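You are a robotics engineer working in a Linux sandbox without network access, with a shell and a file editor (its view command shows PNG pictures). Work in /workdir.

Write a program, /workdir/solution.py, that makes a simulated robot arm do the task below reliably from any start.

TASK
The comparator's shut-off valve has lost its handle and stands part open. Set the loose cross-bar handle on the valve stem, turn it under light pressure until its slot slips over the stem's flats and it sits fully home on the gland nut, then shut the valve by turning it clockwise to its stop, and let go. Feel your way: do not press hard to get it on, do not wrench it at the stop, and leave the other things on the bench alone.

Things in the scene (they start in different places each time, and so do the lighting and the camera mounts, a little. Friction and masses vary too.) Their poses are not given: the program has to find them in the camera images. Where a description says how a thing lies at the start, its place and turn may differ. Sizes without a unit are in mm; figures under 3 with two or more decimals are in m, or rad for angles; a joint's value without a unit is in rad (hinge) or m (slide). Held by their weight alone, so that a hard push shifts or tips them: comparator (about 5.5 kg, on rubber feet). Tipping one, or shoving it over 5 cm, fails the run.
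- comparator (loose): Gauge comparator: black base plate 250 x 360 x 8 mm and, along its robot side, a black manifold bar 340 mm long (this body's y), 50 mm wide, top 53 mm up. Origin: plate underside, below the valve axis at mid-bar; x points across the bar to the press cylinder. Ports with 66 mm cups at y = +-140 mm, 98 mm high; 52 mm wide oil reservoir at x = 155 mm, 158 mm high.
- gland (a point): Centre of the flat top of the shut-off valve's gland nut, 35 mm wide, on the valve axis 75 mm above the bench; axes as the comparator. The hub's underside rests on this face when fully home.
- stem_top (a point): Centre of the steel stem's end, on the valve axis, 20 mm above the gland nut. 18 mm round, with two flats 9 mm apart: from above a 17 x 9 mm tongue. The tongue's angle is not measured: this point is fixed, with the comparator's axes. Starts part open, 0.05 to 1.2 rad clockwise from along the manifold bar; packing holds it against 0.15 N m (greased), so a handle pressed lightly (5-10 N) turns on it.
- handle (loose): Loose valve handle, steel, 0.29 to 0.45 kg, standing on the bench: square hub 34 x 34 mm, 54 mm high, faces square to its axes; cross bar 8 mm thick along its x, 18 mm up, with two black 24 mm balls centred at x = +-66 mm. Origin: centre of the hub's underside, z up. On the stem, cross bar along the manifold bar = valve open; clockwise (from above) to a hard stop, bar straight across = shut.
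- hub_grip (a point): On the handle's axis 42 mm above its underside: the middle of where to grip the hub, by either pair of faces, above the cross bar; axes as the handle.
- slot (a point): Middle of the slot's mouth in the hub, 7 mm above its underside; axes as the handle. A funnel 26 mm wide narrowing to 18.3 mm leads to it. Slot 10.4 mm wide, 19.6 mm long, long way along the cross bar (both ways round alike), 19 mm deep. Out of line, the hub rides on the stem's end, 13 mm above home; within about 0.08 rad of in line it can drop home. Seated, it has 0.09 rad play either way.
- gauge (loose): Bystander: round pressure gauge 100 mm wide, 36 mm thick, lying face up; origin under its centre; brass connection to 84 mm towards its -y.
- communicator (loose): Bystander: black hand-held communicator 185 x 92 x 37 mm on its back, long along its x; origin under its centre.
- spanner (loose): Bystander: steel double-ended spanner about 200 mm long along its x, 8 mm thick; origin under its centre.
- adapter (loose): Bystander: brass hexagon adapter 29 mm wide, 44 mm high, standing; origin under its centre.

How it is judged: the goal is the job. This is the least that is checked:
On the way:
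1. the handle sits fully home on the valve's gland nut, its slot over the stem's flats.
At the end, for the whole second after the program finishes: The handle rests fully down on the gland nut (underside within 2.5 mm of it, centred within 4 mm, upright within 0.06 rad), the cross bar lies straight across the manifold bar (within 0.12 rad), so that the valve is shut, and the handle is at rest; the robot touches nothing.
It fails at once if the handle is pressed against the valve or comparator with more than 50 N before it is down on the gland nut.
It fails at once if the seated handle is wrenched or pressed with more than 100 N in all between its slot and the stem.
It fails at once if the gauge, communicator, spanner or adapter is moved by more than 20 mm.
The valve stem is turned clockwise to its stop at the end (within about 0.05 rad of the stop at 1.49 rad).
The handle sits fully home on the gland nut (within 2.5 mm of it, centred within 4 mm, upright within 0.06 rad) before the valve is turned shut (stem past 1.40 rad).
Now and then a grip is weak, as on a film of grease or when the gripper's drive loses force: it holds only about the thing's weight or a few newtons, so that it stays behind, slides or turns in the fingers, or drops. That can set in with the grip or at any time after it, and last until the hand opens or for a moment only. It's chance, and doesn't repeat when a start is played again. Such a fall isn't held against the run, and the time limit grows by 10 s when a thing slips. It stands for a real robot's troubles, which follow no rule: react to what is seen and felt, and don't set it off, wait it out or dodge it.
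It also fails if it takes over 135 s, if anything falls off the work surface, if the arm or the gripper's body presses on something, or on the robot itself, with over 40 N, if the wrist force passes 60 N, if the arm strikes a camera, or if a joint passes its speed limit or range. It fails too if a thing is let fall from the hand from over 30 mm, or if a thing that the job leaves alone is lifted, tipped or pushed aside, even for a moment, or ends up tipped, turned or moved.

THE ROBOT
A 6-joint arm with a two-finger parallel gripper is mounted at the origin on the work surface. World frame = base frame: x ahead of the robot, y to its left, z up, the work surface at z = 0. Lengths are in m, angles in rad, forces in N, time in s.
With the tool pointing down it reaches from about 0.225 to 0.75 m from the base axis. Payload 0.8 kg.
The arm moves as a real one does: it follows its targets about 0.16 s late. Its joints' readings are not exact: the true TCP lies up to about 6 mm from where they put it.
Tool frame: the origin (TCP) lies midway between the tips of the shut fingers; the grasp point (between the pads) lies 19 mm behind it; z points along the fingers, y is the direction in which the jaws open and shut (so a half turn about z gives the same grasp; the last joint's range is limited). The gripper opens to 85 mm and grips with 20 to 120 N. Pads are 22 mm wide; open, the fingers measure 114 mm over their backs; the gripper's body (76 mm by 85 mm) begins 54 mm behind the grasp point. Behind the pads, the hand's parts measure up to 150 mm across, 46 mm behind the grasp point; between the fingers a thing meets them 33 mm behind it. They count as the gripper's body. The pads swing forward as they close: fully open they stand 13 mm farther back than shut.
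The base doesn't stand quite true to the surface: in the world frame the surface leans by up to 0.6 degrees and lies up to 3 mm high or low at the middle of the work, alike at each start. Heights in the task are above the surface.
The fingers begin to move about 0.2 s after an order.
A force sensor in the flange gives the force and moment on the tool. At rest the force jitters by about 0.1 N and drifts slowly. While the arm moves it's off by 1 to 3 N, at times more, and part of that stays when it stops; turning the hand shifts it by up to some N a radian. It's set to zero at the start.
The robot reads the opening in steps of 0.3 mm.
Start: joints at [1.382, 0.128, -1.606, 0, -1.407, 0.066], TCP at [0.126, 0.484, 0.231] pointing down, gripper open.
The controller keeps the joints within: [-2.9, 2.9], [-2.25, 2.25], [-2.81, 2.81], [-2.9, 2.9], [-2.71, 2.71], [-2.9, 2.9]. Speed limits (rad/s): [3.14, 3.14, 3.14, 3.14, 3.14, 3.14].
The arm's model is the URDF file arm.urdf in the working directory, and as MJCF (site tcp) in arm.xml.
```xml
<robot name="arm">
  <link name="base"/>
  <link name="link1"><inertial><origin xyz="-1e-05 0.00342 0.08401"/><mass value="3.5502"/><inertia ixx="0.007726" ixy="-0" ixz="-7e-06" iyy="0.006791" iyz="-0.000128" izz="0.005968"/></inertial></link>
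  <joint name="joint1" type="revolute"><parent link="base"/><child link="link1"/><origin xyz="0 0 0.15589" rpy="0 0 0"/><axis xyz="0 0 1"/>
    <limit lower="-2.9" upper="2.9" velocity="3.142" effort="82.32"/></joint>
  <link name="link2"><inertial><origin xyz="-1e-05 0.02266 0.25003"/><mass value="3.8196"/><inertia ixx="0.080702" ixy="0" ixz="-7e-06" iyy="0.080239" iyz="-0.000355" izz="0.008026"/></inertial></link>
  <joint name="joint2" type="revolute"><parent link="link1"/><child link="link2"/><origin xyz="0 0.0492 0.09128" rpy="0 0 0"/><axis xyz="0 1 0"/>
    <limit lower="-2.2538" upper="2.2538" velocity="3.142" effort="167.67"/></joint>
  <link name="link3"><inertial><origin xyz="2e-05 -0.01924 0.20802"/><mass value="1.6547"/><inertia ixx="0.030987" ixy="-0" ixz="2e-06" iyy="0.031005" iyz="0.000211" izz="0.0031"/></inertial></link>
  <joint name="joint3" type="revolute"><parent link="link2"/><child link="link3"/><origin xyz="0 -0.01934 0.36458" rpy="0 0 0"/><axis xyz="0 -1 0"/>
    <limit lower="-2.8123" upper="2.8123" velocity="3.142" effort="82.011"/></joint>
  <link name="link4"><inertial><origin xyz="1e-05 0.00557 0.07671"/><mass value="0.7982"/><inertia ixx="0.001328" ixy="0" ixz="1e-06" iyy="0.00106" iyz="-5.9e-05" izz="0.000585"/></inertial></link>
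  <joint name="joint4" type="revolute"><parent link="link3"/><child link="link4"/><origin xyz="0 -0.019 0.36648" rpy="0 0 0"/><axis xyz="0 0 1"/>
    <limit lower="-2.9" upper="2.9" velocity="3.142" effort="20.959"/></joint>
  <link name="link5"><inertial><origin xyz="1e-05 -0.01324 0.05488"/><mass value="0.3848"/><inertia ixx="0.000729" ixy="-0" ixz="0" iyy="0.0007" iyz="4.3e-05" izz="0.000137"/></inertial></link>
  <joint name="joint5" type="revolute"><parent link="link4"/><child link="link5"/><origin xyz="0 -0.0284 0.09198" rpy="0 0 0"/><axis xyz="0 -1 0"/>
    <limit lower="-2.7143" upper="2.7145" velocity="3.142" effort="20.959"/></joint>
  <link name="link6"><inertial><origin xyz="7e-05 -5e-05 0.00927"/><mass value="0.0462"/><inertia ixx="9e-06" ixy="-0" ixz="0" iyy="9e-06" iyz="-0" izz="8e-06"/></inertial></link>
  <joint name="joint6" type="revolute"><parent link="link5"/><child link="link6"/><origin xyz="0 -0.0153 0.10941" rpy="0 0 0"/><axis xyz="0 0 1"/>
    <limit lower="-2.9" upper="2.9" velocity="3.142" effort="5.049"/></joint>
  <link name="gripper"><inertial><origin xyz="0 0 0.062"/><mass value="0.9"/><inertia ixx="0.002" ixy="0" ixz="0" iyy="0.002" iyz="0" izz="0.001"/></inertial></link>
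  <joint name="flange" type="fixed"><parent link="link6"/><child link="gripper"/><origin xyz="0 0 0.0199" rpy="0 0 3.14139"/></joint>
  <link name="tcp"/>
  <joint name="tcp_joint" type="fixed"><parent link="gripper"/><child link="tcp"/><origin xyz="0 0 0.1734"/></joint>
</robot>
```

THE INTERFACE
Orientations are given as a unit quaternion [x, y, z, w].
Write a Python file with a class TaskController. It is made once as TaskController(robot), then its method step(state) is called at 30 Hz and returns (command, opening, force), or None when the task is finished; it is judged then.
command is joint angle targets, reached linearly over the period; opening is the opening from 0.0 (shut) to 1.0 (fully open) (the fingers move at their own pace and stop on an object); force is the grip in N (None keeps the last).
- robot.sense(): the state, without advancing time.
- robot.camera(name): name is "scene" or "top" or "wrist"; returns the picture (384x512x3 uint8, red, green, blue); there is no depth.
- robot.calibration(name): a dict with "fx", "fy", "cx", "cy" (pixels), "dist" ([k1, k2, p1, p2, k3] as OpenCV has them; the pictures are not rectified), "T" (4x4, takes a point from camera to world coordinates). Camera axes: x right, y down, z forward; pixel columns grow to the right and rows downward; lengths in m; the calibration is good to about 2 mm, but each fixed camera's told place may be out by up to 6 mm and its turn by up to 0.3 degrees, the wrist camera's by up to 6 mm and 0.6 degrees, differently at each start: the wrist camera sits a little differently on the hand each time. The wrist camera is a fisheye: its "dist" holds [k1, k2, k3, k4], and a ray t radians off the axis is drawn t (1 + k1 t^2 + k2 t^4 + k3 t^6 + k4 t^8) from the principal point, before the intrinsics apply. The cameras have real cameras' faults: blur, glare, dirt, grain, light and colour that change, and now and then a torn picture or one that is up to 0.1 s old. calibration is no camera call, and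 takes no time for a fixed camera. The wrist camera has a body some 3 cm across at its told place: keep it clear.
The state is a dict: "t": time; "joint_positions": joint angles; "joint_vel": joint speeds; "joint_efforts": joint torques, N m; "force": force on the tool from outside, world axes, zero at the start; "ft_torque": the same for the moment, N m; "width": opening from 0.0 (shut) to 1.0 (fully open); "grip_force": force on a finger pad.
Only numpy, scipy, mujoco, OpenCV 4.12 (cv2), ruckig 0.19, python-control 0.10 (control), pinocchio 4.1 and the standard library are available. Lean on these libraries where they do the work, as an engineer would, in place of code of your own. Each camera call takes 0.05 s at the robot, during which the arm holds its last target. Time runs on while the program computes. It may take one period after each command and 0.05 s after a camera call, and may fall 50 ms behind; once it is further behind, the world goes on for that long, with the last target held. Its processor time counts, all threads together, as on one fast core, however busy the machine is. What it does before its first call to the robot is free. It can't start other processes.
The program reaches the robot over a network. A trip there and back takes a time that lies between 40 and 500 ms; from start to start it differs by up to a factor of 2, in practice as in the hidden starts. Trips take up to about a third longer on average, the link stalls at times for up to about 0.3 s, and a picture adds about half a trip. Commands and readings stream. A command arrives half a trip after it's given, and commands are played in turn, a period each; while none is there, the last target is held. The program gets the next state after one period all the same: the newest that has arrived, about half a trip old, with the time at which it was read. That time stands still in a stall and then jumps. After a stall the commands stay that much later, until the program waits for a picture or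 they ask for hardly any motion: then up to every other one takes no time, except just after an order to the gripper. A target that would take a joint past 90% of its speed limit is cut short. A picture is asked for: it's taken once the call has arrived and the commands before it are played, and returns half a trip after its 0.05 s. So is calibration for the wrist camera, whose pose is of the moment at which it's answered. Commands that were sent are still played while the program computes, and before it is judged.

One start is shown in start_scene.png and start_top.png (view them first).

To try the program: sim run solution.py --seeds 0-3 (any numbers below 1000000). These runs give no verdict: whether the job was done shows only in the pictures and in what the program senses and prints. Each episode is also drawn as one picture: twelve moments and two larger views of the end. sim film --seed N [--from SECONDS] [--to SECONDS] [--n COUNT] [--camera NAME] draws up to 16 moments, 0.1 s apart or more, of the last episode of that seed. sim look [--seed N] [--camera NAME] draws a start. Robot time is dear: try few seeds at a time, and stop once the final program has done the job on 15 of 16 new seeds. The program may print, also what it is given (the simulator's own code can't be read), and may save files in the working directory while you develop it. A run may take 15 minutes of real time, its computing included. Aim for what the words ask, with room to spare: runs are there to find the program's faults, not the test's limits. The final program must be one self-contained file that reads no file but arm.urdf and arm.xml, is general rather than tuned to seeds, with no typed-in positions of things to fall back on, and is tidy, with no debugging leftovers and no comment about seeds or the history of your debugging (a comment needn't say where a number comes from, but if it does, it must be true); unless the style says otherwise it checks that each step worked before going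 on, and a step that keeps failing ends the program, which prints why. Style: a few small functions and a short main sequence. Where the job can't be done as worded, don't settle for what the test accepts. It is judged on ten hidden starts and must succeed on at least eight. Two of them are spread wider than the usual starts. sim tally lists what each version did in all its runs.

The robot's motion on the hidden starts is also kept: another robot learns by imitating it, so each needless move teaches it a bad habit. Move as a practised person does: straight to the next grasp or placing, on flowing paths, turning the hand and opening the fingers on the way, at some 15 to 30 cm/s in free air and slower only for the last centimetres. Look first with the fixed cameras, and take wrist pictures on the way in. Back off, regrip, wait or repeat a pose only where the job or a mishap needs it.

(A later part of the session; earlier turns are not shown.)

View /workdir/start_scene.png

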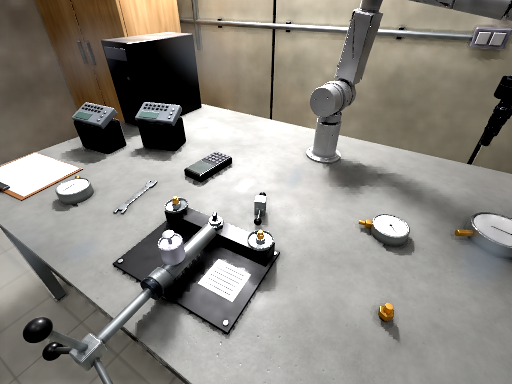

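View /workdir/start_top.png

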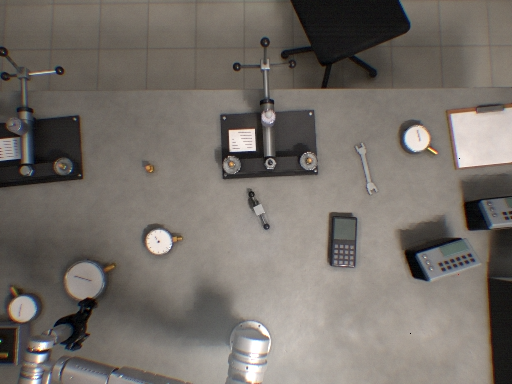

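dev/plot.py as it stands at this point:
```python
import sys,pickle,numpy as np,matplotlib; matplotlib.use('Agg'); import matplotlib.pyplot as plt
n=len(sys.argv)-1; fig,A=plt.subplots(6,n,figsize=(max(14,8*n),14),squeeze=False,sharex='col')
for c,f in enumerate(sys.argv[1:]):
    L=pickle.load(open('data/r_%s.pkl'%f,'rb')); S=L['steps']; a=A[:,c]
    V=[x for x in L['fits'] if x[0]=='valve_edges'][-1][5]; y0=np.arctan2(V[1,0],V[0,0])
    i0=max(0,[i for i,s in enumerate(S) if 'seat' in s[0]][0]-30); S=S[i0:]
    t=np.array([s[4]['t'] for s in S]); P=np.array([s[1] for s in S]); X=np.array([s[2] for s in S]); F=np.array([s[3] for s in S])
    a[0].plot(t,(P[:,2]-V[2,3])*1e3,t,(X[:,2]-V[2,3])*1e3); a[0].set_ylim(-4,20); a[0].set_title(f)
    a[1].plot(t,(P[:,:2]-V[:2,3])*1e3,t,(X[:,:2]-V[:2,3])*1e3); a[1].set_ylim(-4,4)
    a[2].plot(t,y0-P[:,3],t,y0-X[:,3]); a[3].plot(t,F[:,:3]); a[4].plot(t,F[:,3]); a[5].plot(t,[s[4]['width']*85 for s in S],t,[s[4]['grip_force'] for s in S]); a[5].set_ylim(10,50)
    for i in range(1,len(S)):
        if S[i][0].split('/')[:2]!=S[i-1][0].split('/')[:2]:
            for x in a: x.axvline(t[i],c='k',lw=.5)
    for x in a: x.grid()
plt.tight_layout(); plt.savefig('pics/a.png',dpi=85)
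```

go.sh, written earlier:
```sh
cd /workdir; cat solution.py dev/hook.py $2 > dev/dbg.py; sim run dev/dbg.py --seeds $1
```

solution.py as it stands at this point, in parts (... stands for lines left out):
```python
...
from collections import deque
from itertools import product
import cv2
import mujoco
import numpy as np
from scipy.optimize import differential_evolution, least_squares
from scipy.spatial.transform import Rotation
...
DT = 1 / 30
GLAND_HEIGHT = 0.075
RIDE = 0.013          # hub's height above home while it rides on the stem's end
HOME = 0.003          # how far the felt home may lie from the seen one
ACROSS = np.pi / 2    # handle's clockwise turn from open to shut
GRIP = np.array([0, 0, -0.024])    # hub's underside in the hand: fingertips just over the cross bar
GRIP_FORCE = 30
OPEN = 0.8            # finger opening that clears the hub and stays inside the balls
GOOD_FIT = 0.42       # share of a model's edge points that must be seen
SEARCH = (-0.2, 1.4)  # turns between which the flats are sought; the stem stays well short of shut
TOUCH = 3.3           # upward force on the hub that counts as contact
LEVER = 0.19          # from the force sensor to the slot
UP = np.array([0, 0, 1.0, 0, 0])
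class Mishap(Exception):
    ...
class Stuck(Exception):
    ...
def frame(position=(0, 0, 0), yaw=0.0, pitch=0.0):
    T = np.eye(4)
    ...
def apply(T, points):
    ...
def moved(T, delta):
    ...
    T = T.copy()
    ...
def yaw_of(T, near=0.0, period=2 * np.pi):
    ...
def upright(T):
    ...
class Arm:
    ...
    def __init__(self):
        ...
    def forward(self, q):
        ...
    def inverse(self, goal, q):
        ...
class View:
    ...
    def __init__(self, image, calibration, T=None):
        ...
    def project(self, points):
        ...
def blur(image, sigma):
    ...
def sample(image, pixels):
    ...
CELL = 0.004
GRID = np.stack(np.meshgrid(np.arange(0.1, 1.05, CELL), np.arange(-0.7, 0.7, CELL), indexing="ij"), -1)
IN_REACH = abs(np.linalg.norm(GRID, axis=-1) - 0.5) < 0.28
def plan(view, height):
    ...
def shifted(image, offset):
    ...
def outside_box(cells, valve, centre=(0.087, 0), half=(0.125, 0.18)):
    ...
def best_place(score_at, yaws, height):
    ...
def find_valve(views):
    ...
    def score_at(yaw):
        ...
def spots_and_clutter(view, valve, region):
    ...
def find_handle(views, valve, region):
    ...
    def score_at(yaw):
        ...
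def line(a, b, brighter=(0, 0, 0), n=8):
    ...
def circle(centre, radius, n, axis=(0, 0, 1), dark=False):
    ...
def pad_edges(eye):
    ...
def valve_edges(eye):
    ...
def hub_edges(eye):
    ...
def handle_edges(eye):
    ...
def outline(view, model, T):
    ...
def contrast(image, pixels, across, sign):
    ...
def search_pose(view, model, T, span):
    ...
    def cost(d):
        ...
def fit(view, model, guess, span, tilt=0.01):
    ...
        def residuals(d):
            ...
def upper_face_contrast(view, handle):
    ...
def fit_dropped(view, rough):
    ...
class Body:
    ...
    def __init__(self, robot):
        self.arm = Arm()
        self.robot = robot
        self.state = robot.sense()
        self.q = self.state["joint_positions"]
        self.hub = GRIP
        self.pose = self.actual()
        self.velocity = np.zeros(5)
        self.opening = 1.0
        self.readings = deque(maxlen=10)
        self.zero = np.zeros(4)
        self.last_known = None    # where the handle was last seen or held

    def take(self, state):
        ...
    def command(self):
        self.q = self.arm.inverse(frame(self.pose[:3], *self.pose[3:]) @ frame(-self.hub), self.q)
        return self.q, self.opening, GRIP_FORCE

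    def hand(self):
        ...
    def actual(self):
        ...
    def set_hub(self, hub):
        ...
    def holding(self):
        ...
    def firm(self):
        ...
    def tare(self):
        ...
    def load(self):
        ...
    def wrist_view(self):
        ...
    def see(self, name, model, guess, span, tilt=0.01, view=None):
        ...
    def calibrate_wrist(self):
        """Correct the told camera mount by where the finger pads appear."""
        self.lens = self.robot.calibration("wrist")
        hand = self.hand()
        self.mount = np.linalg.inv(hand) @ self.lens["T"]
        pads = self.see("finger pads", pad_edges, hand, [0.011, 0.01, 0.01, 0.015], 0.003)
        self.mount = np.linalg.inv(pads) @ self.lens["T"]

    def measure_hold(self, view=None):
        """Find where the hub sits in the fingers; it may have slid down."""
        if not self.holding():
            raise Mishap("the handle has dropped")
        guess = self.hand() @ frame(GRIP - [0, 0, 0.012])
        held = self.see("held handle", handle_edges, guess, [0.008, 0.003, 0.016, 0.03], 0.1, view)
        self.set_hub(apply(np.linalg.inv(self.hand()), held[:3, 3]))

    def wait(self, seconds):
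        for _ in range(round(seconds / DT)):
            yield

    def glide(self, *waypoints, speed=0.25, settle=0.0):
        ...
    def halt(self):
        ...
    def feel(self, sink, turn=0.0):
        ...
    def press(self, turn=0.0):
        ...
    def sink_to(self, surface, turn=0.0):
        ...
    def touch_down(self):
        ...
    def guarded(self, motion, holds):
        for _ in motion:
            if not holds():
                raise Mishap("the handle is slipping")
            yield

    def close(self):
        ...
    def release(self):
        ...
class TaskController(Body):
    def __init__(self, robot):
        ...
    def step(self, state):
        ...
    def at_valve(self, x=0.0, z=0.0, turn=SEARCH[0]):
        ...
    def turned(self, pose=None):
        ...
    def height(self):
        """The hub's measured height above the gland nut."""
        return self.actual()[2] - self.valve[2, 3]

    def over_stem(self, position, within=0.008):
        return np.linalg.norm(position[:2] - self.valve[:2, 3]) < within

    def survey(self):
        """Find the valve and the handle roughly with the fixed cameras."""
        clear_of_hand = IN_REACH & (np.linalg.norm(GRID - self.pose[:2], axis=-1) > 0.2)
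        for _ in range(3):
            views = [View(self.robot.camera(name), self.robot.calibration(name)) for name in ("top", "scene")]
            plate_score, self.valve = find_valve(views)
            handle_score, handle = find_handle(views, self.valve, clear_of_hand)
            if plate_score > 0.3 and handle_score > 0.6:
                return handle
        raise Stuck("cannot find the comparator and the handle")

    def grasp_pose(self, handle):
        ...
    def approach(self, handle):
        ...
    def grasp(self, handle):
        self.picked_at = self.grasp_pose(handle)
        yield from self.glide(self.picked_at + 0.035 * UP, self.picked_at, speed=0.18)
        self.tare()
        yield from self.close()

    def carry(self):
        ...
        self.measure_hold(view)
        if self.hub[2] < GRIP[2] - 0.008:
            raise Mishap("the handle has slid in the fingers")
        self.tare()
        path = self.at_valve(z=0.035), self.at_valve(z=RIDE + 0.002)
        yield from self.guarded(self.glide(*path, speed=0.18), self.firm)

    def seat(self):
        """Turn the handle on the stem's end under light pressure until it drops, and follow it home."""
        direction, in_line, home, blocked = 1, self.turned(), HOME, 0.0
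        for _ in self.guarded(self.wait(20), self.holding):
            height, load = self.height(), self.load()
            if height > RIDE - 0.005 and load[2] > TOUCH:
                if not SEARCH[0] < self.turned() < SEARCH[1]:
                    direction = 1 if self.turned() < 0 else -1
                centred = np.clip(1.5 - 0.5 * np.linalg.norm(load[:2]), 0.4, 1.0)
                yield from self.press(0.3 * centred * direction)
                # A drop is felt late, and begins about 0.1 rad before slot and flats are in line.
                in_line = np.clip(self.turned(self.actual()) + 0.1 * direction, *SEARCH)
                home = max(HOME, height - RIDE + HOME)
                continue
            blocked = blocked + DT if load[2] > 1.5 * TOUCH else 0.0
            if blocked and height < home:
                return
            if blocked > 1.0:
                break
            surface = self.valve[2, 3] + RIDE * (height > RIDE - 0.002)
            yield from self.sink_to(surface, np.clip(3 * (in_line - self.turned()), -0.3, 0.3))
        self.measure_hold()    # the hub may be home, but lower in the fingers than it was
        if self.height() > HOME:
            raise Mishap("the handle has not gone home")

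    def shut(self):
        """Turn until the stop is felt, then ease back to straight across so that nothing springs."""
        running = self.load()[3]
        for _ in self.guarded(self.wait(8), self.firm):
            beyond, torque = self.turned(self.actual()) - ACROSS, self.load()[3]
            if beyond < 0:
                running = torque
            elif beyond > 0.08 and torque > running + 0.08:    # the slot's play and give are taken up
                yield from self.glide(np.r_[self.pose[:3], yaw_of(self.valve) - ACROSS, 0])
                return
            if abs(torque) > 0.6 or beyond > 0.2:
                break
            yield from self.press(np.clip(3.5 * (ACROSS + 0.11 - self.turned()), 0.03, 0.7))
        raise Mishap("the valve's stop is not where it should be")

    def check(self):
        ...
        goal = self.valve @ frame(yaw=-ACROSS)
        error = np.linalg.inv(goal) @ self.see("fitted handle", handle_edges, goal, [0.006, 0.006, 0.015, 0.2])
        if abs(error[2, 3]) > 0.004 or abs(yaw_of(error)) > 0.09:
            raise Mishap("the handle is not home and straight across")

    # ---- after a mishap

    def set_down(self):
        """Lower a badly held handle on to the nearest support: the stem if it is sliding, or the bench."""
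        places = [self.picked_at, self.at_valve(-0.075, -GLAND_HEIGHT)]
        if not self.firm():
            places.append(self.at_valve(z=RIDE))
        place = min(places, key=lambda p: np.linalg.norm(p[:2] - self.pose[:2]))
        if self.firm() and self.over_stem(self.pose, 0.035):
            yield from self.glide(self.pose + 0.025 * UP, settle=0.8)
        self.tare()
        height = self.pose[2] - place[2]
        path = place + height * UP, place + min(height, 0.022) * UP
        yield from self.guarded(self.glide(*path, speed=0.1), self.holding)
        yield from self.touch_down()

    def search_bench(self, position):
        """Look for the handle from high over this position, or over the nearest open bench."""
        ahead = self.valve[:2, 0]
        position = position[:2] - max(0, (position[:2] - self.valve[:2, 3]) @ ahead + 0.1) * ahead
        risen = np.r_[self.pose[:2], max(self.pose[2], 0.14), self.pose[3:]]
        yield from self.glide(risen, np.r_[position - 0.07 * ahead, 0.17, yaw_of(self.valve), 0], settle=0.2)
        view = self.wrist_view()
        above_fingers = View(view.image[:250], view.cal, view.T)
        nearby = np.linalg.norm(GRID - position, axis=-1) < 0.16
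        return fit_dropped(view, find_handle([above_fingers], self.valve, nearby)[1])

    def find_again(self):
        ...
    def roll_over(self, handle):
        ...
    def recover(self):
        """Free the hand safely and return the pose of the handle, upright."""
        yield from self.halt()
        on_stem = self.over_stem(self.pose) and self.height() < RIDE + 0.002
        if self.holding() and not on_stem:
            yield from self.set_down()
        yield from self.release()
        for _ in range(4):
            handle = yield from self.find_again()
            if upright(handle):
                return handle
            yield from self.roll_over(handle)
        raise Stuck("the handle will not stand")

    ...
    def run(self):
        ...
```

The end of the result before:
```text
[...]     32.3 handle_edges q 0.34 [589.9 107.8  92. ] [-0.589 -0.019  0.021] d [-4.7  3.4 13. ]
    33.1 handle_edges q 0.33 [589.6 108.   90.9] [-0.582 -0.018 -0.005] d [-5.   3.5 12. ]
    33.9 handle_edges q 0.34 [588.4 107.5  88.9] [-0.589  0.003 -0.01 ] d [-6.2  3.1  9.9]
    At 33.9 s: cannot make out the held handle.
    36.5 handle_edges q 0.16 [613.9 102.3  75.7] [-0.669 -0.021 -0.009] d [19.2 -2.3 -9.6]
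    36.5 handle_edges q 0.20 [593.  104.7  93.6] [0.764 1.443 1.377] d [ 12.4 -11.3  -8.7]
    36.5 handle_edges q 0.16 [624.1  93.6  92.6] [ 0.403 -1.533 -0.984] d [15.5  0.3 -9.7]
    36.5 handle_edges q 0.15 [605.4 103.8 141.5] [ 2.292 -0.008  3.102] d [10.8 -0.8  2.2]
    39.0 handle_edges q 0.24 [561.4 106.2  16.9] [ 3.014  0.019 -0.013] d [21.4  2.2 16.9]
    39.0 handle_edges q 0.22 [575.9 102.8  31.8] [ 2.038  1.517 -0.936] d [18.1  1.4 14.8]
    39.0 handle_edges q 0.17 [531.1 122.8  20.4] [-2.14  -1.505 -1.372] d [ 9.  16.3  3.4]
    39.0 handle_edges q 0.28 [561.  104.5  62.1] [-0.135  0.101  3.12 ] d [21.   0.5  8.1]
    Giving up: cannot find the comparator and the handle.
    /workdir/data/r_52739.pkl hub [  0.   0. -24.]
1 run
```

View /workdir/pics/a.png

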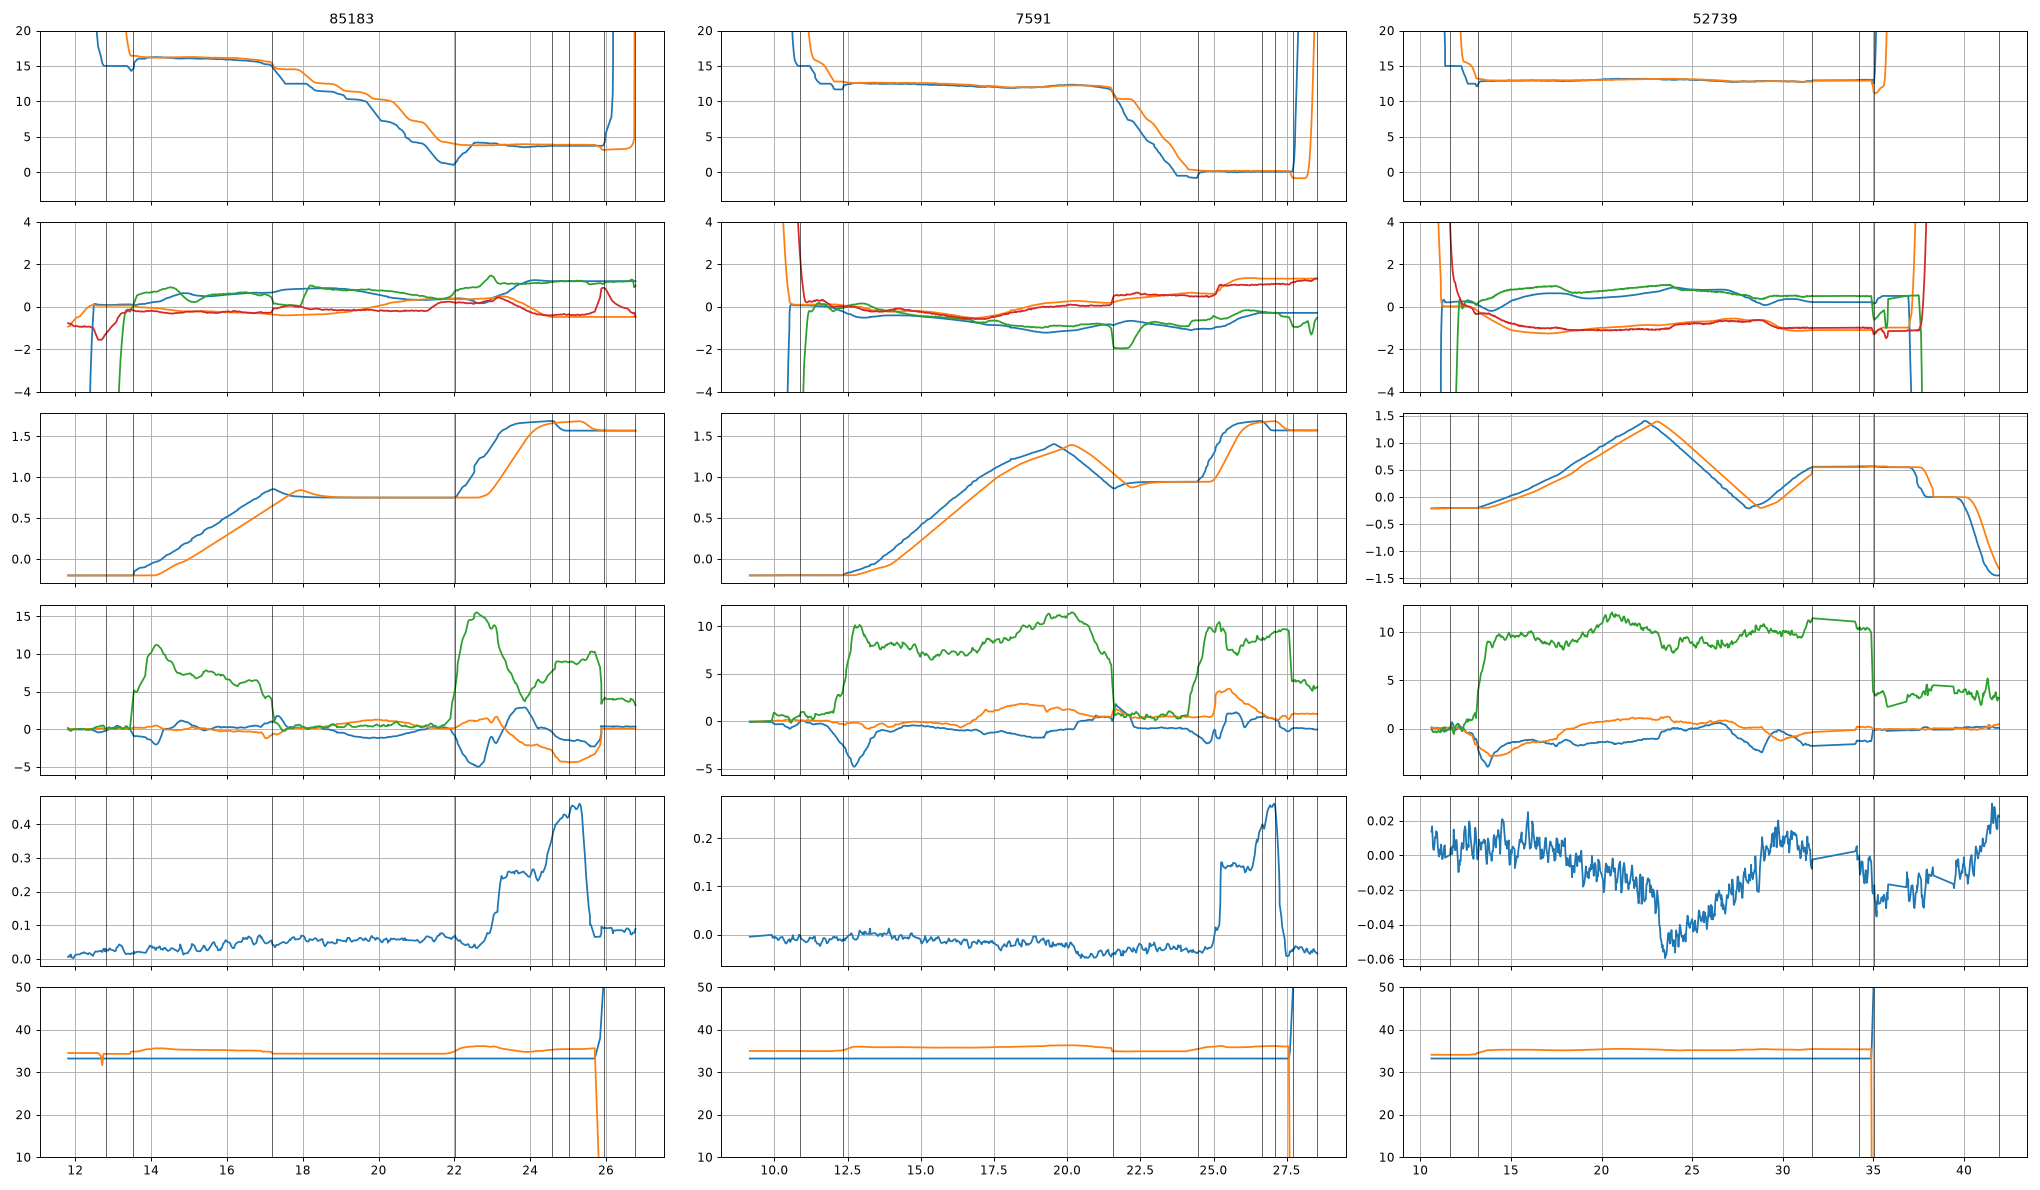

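```bash
cd /workdir; python3 - <<'E'
import pickle,numpy as np,cv2
L=pickle.load(open('data/r_52739.pkl','rb')); V=[v[0] for v in L['views'] if v[0].shape[0]==384]
cv2.imwrite('pics/b.png',cv2.resize(np.vstack([np.hstack([V[4],V[5]]),np.hstack([V[8],V[9]])])[...,::-1],None,fx=2,fy=2,interpolation=cv2.INTER_CUBIC))
E
```

View /workdir/pics/b.png

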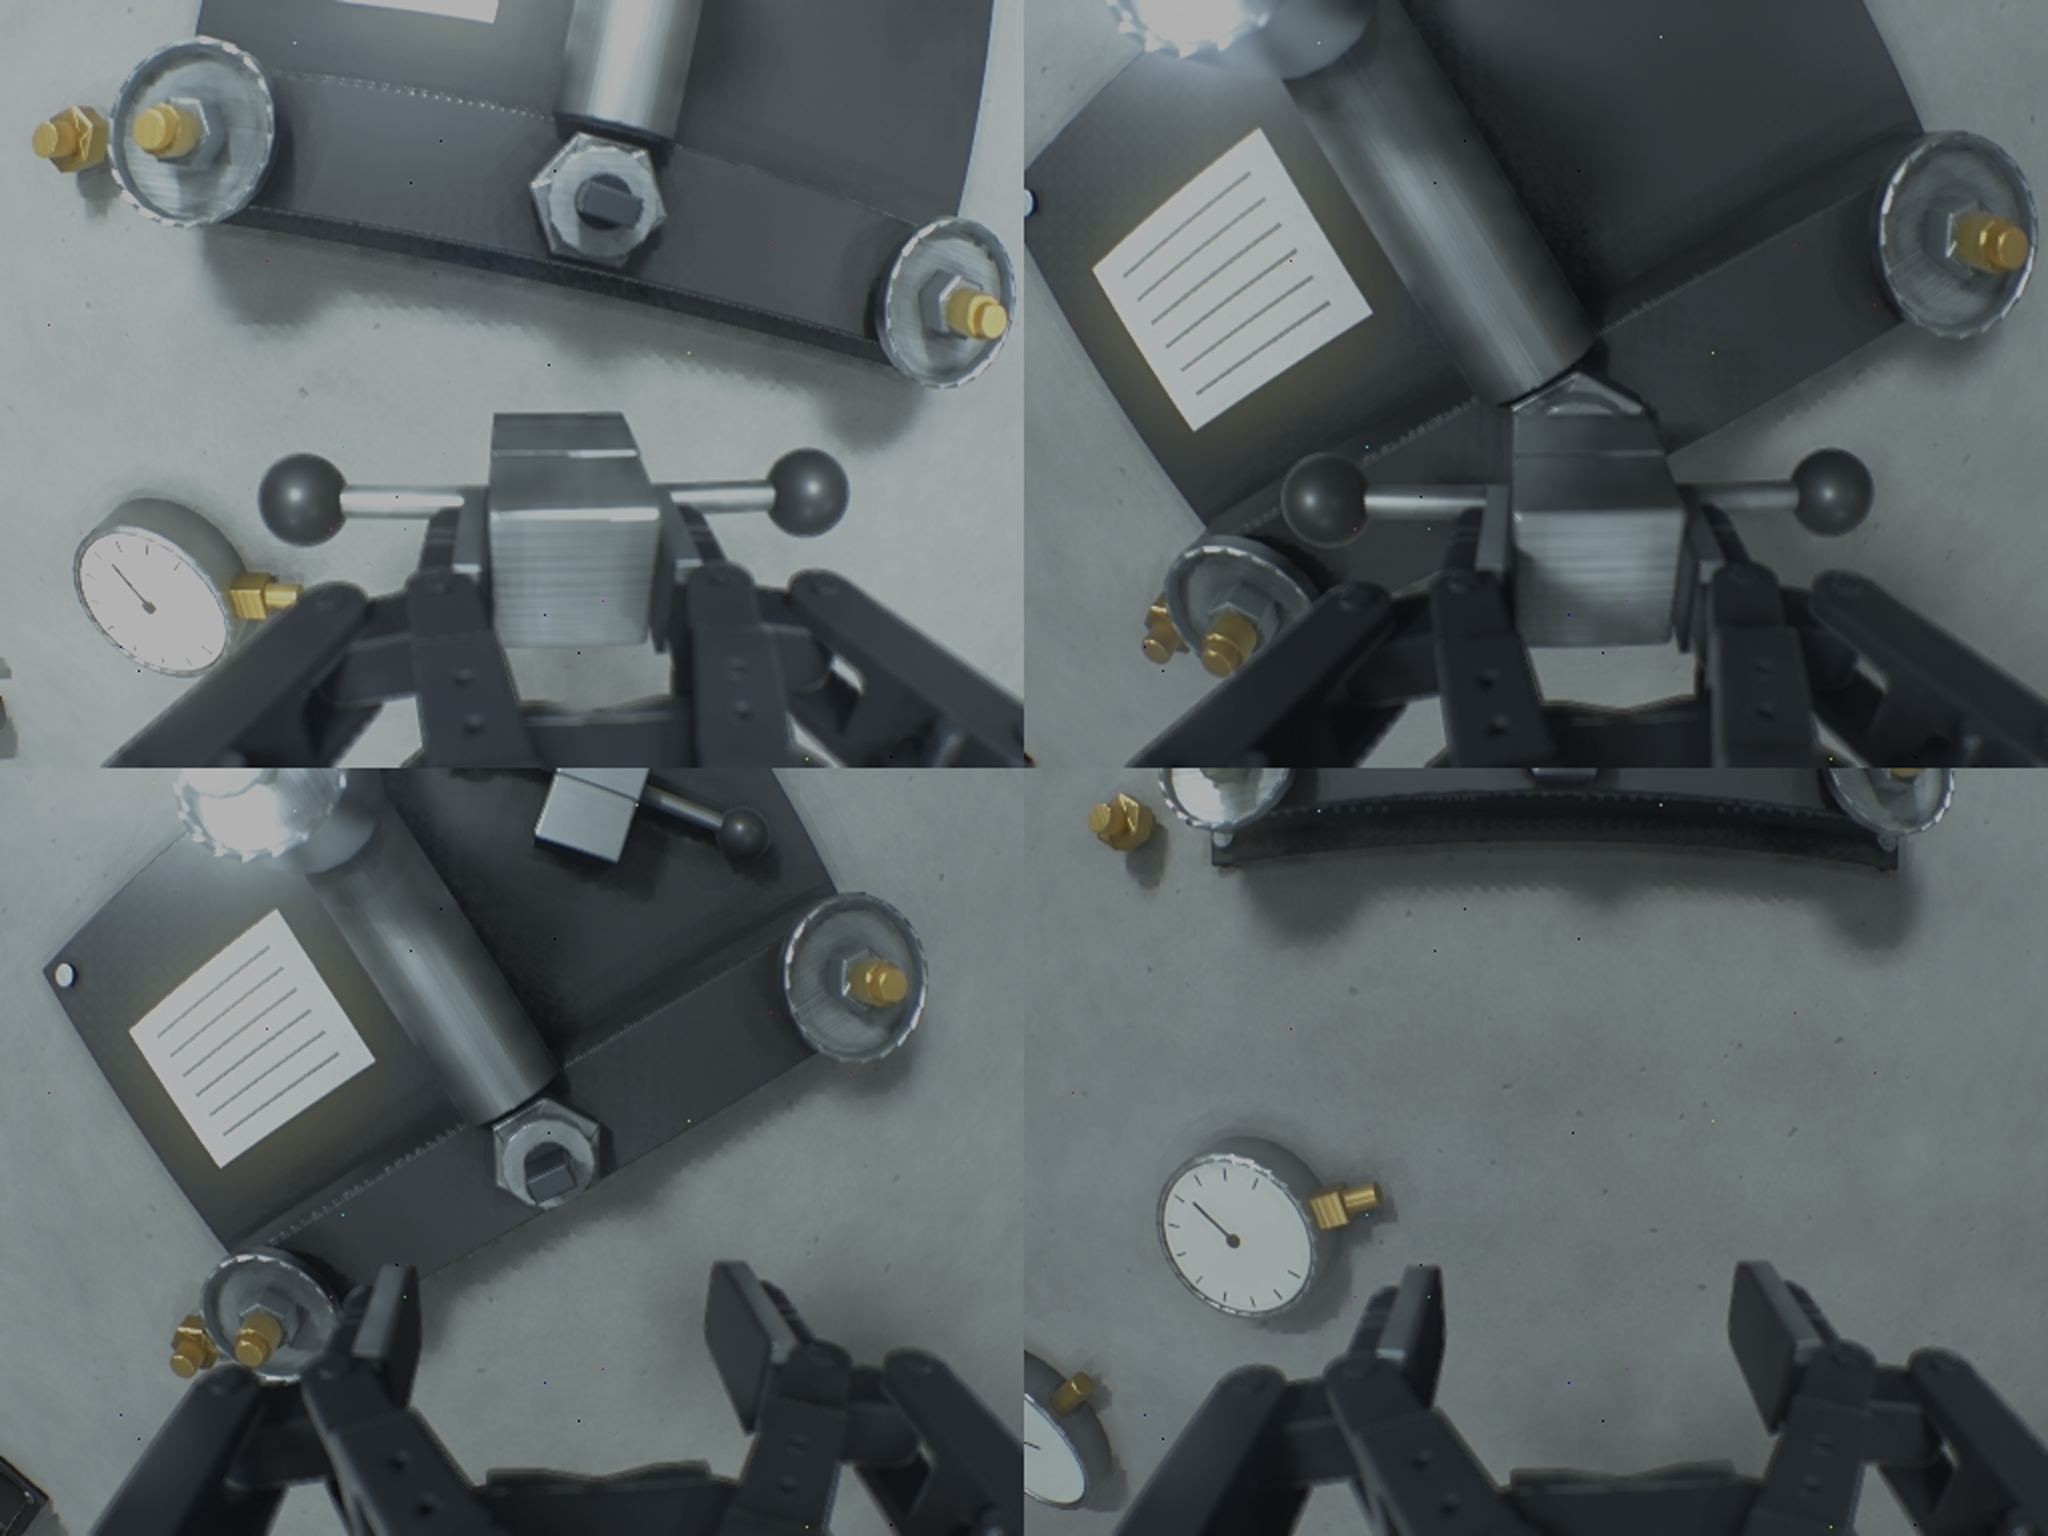

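```bash
cd /workdir; python3 - <<'E'
s=open('solution.py').read()
def between(a,b,new):
    global s
    i=s.index(a); j=s.index(b,i) if b else len(s); s=s[:i]+new+s[j:]
def rep(a,b):
    global s
    assert a in s,a
    s=s.replace(a,b)
rep('''        self.opening = 1.0
''','''        self.sway = 0.0           # added to the next command only, along the hand's x
        self.opening = 1.0
''')
between('        self.q = self.arm.inverse(frame','        return self.q,','''        hand = frame(self.pose[:3], *self.pose[3:]) @ frame([self.sway, 0, 0] - self.hub)
        self.q, self.sway = self.arm.inverse(hand, self.q), 0.0
''')
rep('''        for _ in range(round(seconds / DT)):
            yield
''','''        yield from np.arange(0, seconds, DT)
''')
between('    def seat(self):','    def shut(self):','''    def seat(self):
        """Turn the handle on the stem's end under light pressure until it drops, and follow it home."""
        direction, in_line, home, blocked = 1, self.turned(), HOME, 0.0
        for t in self.guarded(self.wait(20), self.holding):
            height, push = self.height(), self.load()[2]
            if height > home + 0.005 and push > TOUCH:
                if not SEARCH[0] < self.turned() < SEARCH[1]:
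                    direction = 1 if self.turned() < 0 else -1
                self.sway = 0.001 * np.sin(4 * np.pi * t)    # the funnel has more play than the slot
                yield from self.press(0.3 * direction)
                # A drop is felt late, and begins about 0.1 rad before slot and flats are in line.
                in_line = np.clip(self.turned(self.actual()) + 0.1 * direction, *SEARCH)
                home = max(HOME, height - RIDE + HOME)
                continue
            blocked = blocked + DT if push > 1.5 * TOUCH else 0.0
            if blocked and height < home:
                return
            if blocked > 1.0:
                break
            surface = self.valve[2, 3] + RIDE * (height > RIDE - 0.002)
            yield from self.sink_to(surface, np.clip(3 * (in_line - self.turned()), -0.3, 0.3))
        raise Mishap("the handle has not gone home")

''')
between('        for _ in motion:','    def close','''        for value in motion:
            if not holds():
                raise Mishap("the handle is slipping")
            yield value

''')
rep('def measure_hold(self, view=None)','def measure_hold(self, view)')
rep('''        yield from self.glide(self.picked_at + 0.035 * UP, self.picked_at, speed=0.18)''','''        over = self.picked_at + min(0.035, self.pose[2] - self.picked_at[2]) * UP
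        yield from self.glide(over, self.picked_at, speed=0.18)''')
between('    def set_down','    def search_bench','''    def set_down(self):
        """Bring a badly held handle to the nearest place where it can be let go."""
        near_stem = self.over_stem(self.pose, 0.035)
        if near_stem and not self.firm():
            centred = np.r_[self.valve[:2, 3], self.pose[2:]]
            yield from self.guarded(self.glide(centred, speed=0.1), self.holding)
            yield from self.seat()    # let go on the stem's end, it would topple
            return
        if near_stem:
            yield from self.glide(self.pose + 0.025 * UP)
        places = self.picked_at, self.at_valve(-0.075, -GLAND_HEIGHT)
        place = min(places, key=lambda p: np.hypot(*(p - self.pose)[:2]) + self.over_stem(p))
        height = self.pose[2] - place[2]
        path = place + height * UP, place + min(height, 0.022) * UP
        yield from self.guarded(self.glide(*path, speed=0.1), self.holding)
        yield from self.touch_down()

''')
between('        on_stem = self.over_stem','        for _ in range(4)','''        if self.holding() and not self.in_slot():
            yield from self.set_down()
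        yield from self.release()
        if self.in_slot():
            self.set_hub(GRIP)
            return frame(self.valve[:3, 3], yaw_of(self.valve) - min(self.turned(), ACROSS))
''')
rep('''    def survey(self):''','''    def in_slot(self):
        return self.over_stem(self.pose) and self.height() < RIDE - 0.004

    def survey(self):''')
open('solution.py','w').write(s)
E
for s in 7 27 22; do bash dev/go.sh $s | cut -c1-130 | grep -v -e pad_edges -e printed -e drawn; done;  python3 dev/plot.py 85183 7591 52739
```

View /workdir/pics/a.png

```text
seed 7: ran (25.52 s, 0.68 s of it while the program computed)
  peaks (forces smoothed over 0.04 s; joint_speed as a share of its limit): {'wrist_N': 8.49, 'joint_speed': 0.29}
    6.3 handle_edges q 0.68 [431.9  32.2   1.7] [ 2.923e+00 -1.000e-03  1.000e-02] d [ 3.9 -3.8  1.7]
    10.4 valve_edges q 0.77 [594.  105.5  78.7] [-0.13   0.013 -0.003] d [ 2.  -2.5  3.7]
    10.4 handle_edges q 0.79 [522.3 116.3 120.6] [0.079 0.018 0.006] d [-0.   0.2 12.6]
    24.0 handle_edges q 0.73 [593.  105.5  79.2] [-1.705  0.004 -0.006] d [-1.1  0.   0.5]
    The handle is home and the valve is shut.
    /workdir/data/r_52739.pkl hub [ -0.    0.2 -23.4]
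1 run
seed 27: ran (25.64 s, 0.67 s of it while the program computed)
  peaks (forces smoothed over 0.04 s; joint_speed as a share of its limit): {'wrist_N': 7.23, 'joint_speed': 0.42}
    5.4 handle_edges q 0.68 [499.6 170.1   2.1] [ 1.342 -0.005 -0.014] d [-0.4 -9.9  2.1]
    9.7 valve_edges q 0.82 [659.   62.   79.7] [-0.081  0.004 -0.007] d [-5.  -6.   4.7]
    9.7 handle_edges q 0.80 [594.7  74.  121.1] [ 0.133  0.02  -0.012] d [ 0.7  0.2 13.1]
    24.1 handle_edges q 0.75 [656.5  62.5  79.4] [-1.64  -0.006 -0.011] d [-2.5  0.6 -0.3]
    The handle is home and the valve is shut.
    /workdir/data/r_7591.pkl hub [  0.7   0.1 -22.9]
1 run
seed 22: ran (30.15 s, 0.82 s of it while the program computed)
  peaks (forces smoothed over 0.04 s; joint_speed as a share of its limit): {'wrist_N': 6.83, 'joint_speed': 0.29}
    7.2 handle_edges q 0.64 [420.2  27.8   1.5] [ 0.98   0.001 -0.012] d [-3.8 -4.2  1.5]
    11.9 valve_edges q 0.79 [ 551.7 -128.3   78.6] [ 0.081  0.006 -0.002] d [ 3.7 -4.3  3.6]
    11.9 handle_edges q 0.85 [ 478.9 -128.6  121. ] [ 0.288  0.006 -0.003] d [ 0.7  0.5 13. ]
    28.6 handle_edges q 0.73 [ 551.6 -128.2   78.5] [-1.485 -0.006 -0.007] d [-0.1  0.1 -0.1]
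    The handle is home and the valve is shut.
    /workdir/data/r_85183.pkl hub [  0.8   0.3 -23. ]
1 run
```

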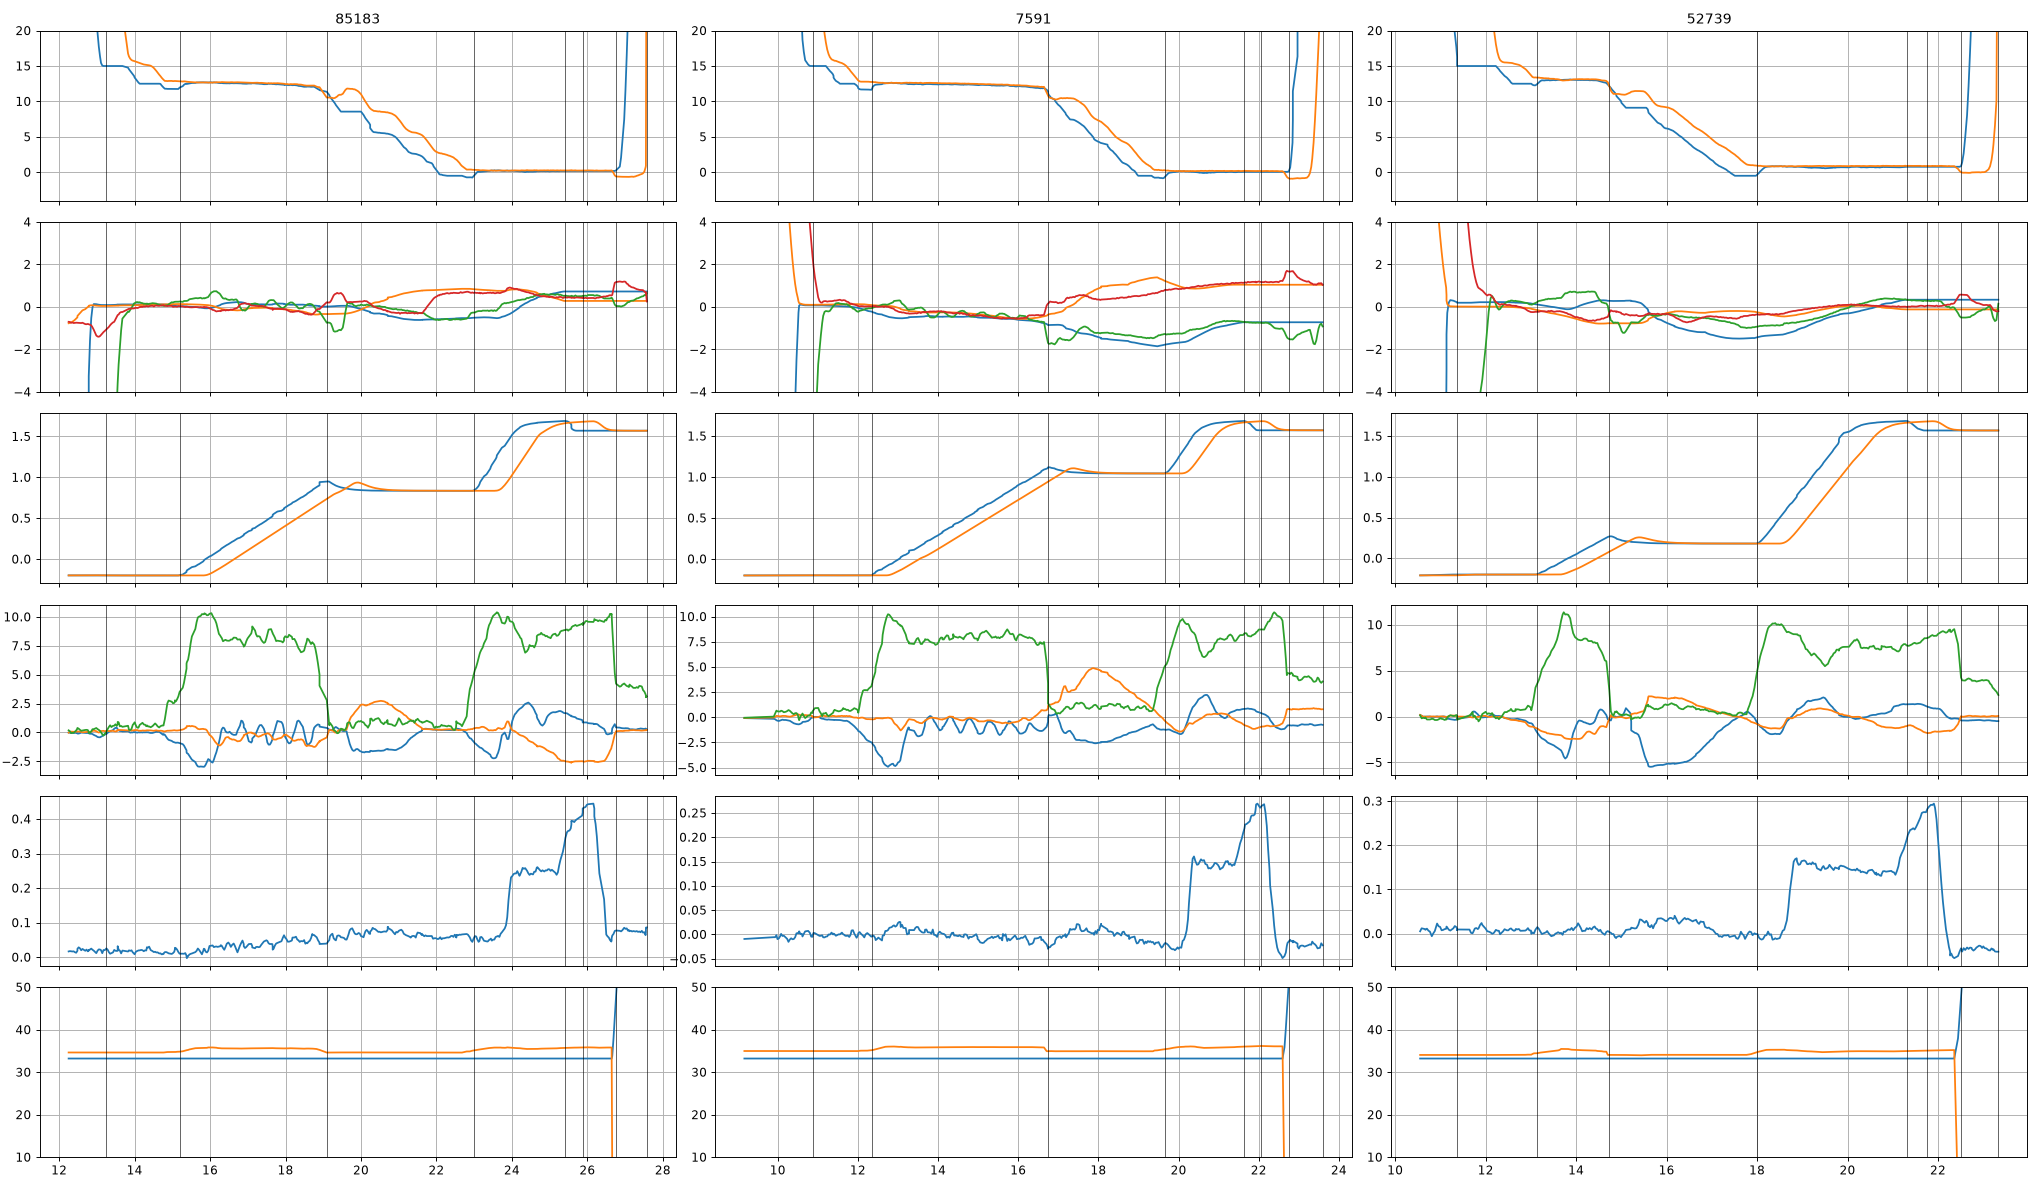

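```bash
cd /workdir; sed -i 's|self.sway = 0.001 \* np.sin(4 \* np.pi \* t)    # the funnel has more play than the slot|self.sway = 0.0015 * (1 + t / 20) * np.sin(4 * np.pi * t)    # frees a hub that rides on one shoulder|' solution.py
cat > dev/inj2.py <<'E'
_T2=TaskController
class TaskController(_T2):
    weak=False; used=0; n=0
    def step(s,st):
        tag=_LOG['steps'][-1][0] if _LOG['steps'] else ''
        if s.valve is not None:
            first=s.used==0 and 'carry' in tag and s.pose[2]>.09
            second=s.used==1 and not s.weak and 'carry' in tag and s.over_stem(s.pose,.02)
            third=s.used==2 and not s.weak and 'shut' in tag and s.turned()>1.3
            if first or second or third: s.weak=True; s.used+=1; print('fake weak',st['t'],tag)
        if s.opening>0: s.weak=False
        if s.weak: st=dict(st,grip_force=12.)
        return _T2.step(s,st)
E
bash dev/go.sh 30-31 dev/inj2.py | cut -c1-130
```

```text
seed 30: ran (63.43 s, 1.36 s of it while the program computed)
  peaks (forces smoothed over 0.04 s; joint_speed as a share of its limit): {'wrist_N': 16.7, 'joint_speed': 0.56}
  printed:
    0.8 pad_edges q 0.98 [125.7 481.  229.1] [ 1.319e+00  1.000e-03 -0.000e+00] d [-0.3 -2.9 -2. ]
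    6.1 handle_edges q 0.65 [489.2 133.8   1.9] [ 2.691  0.016 -0.003] d [ 5.2 -6.2  1.9]
    fake weak 8.875 carry/guarded
    At 8.9 s: the handle is slipping.
    19.9 handle_edges q 0.66 [544.7 -38.    3. ] [ 0.279 -0.017  0.007] d [-0.8  0.1  3. ]
    19.9 handle_edges q 0.52 [527.1 -43.1  21.9] [-2.872  1.519  3.129] d [-1.1 -0.1  4.9]
    19.9 handle_edges q 0.62 [561.6 -33.1  19.3] [ 0.265 -1.484  0.018] d [-1.2 -0.   2.3]
    19.9 handle_edges q 0.58 [545.  -38.   38.9] [-2.861 -0.041  3.138] d [ -0.4   0.  -15.1]
    23.8 valve_edges q 0.71 [617.5 -36.3  79.8] [0.047 0.004 0.006] d [-2.5 -4.3  4.8]
    23.8 handle_edges q 0.82 [549.7 -37.3 119.6] [ 0.279 -0.004  0.008] d [-0.3  0.3 11.9]
    fake weak 24.5083 carry/guarded
    At 24.5 s: the handle is slipping.
    fake weak 43.125 shut/press/feel
    At 43.1 s: the handle is slipping.
    54.0 handle_edges q 0.75 [618.9 -37.   79.2] [-1.418  0.005  0.007] d [ 1.4 -0.7 -0.6]
    At 54.0 s: the handle is not home and straight across.
    55.8 handle_edges q 0.75 [618.7 -37.3  78.7] [-1.427  0.003  0.012] d [ 0.6 -0.9 -7.6]
    55.8 handle_edges q 0.58 [615.3 -19.6  95. ] [-0.862  1.477  0.581] d [-5.5 -1.1 -8.3]
    55.8 handle_edges q 0.53 [621.4 -57.3 100.5] [ 3.032 -1.522  1.802] d [ 5.9 -3.2 -2.8]
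    55.8 handle_edges q 0.41 [618.3 -37.1 129.7] [ 1.667  0.042 -3.085] d [  0.2  -0.8 -10.6]
    61.8 handle_edges q 0.72 [618.  -36.9  79.7] [-1.524  0.005 -0.   ] d [ 0.4 -0.7 -0.1]
    The handle is home and the valve is shut.
    /workdir/data/r_1136.pkl hub [  0.   0. -24.]
seed 31: ran (62.99 s, 0.97 s of it while the program computed)
  peaks (forces smoothed over 0.04 s; joint_speed as a share of its limit): {'wrist_N': 7.57, 'joint_speed': 0.29}
  printed:
    1.1 pad_edges q 0.96 [131.6 486.4 232.1] [1.306e+00 1.000e-03 0.000e+00] d [5.6 2.5 1.1]
    7.8 handle_edges q 0.62 [534.2 -82.6   2.5] [-0.033 -0.025  0.003] d [-9.8 -6.6  2.5]
    fake weak 10.6667 carry/guarded
    At 10.7 s: the handle is slipping.
    22.7 handle_edges q 0.65 [ 596.6 -181.4    3.7] [ 0.201 -0.017 -0.003] d [-0.8 -1.2  3.7]
    22.7 handle_edges q 0.57 [ 579.  -184.9   24.5] [-2.941  1.417 -3.14 ] d [-0.8 -1.2  7.5]
    22.7 handle_edges q 0.44 [ 616.  -174.5   16.8] [-2.587 -1.507  2.858] d [ 0.9  2.  -0.2]
    22.7 handle_edges q 0.52 [ 596.2 -181.5   39.8] [-2.942  0.017 -3.14 ] d [ -1.3  -1.3 -14.2]
    26.9 valve_edges q 0.73 [ 661.9 -184.8   79.6] [-0.006  0.006 -0.011] d [-10.1  -4.8   4.6]
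    26.9 handle_edges q 0.82 [ 602.5 -179.6  118.9] [ 0.207 -0.017 -0.013] d [ 0.6  0.3 11.2]
    fake weak 27.4583 carry/guarded
    At 27.5 s: the handle is slipping.
    fake weak 50.1833 shut/press/feel
    At 50.2 s: the handle is slipping.
    61.3 handle_edges q 0.72 [ 660.7 -183.7   78.4] [-1.504 -0.007 -0.008] d [-1.1  1.  -1.2]
    The handle is home and the valve is shut.
    /workdir/data/r_72089.pkl hub [  0.   0. -24.]
seed 30 drawn, picture: /workdir/pics/film_55_30.png
seed 31 drawn, picture: /workdir/pics/film_55_31.png
2 run
```

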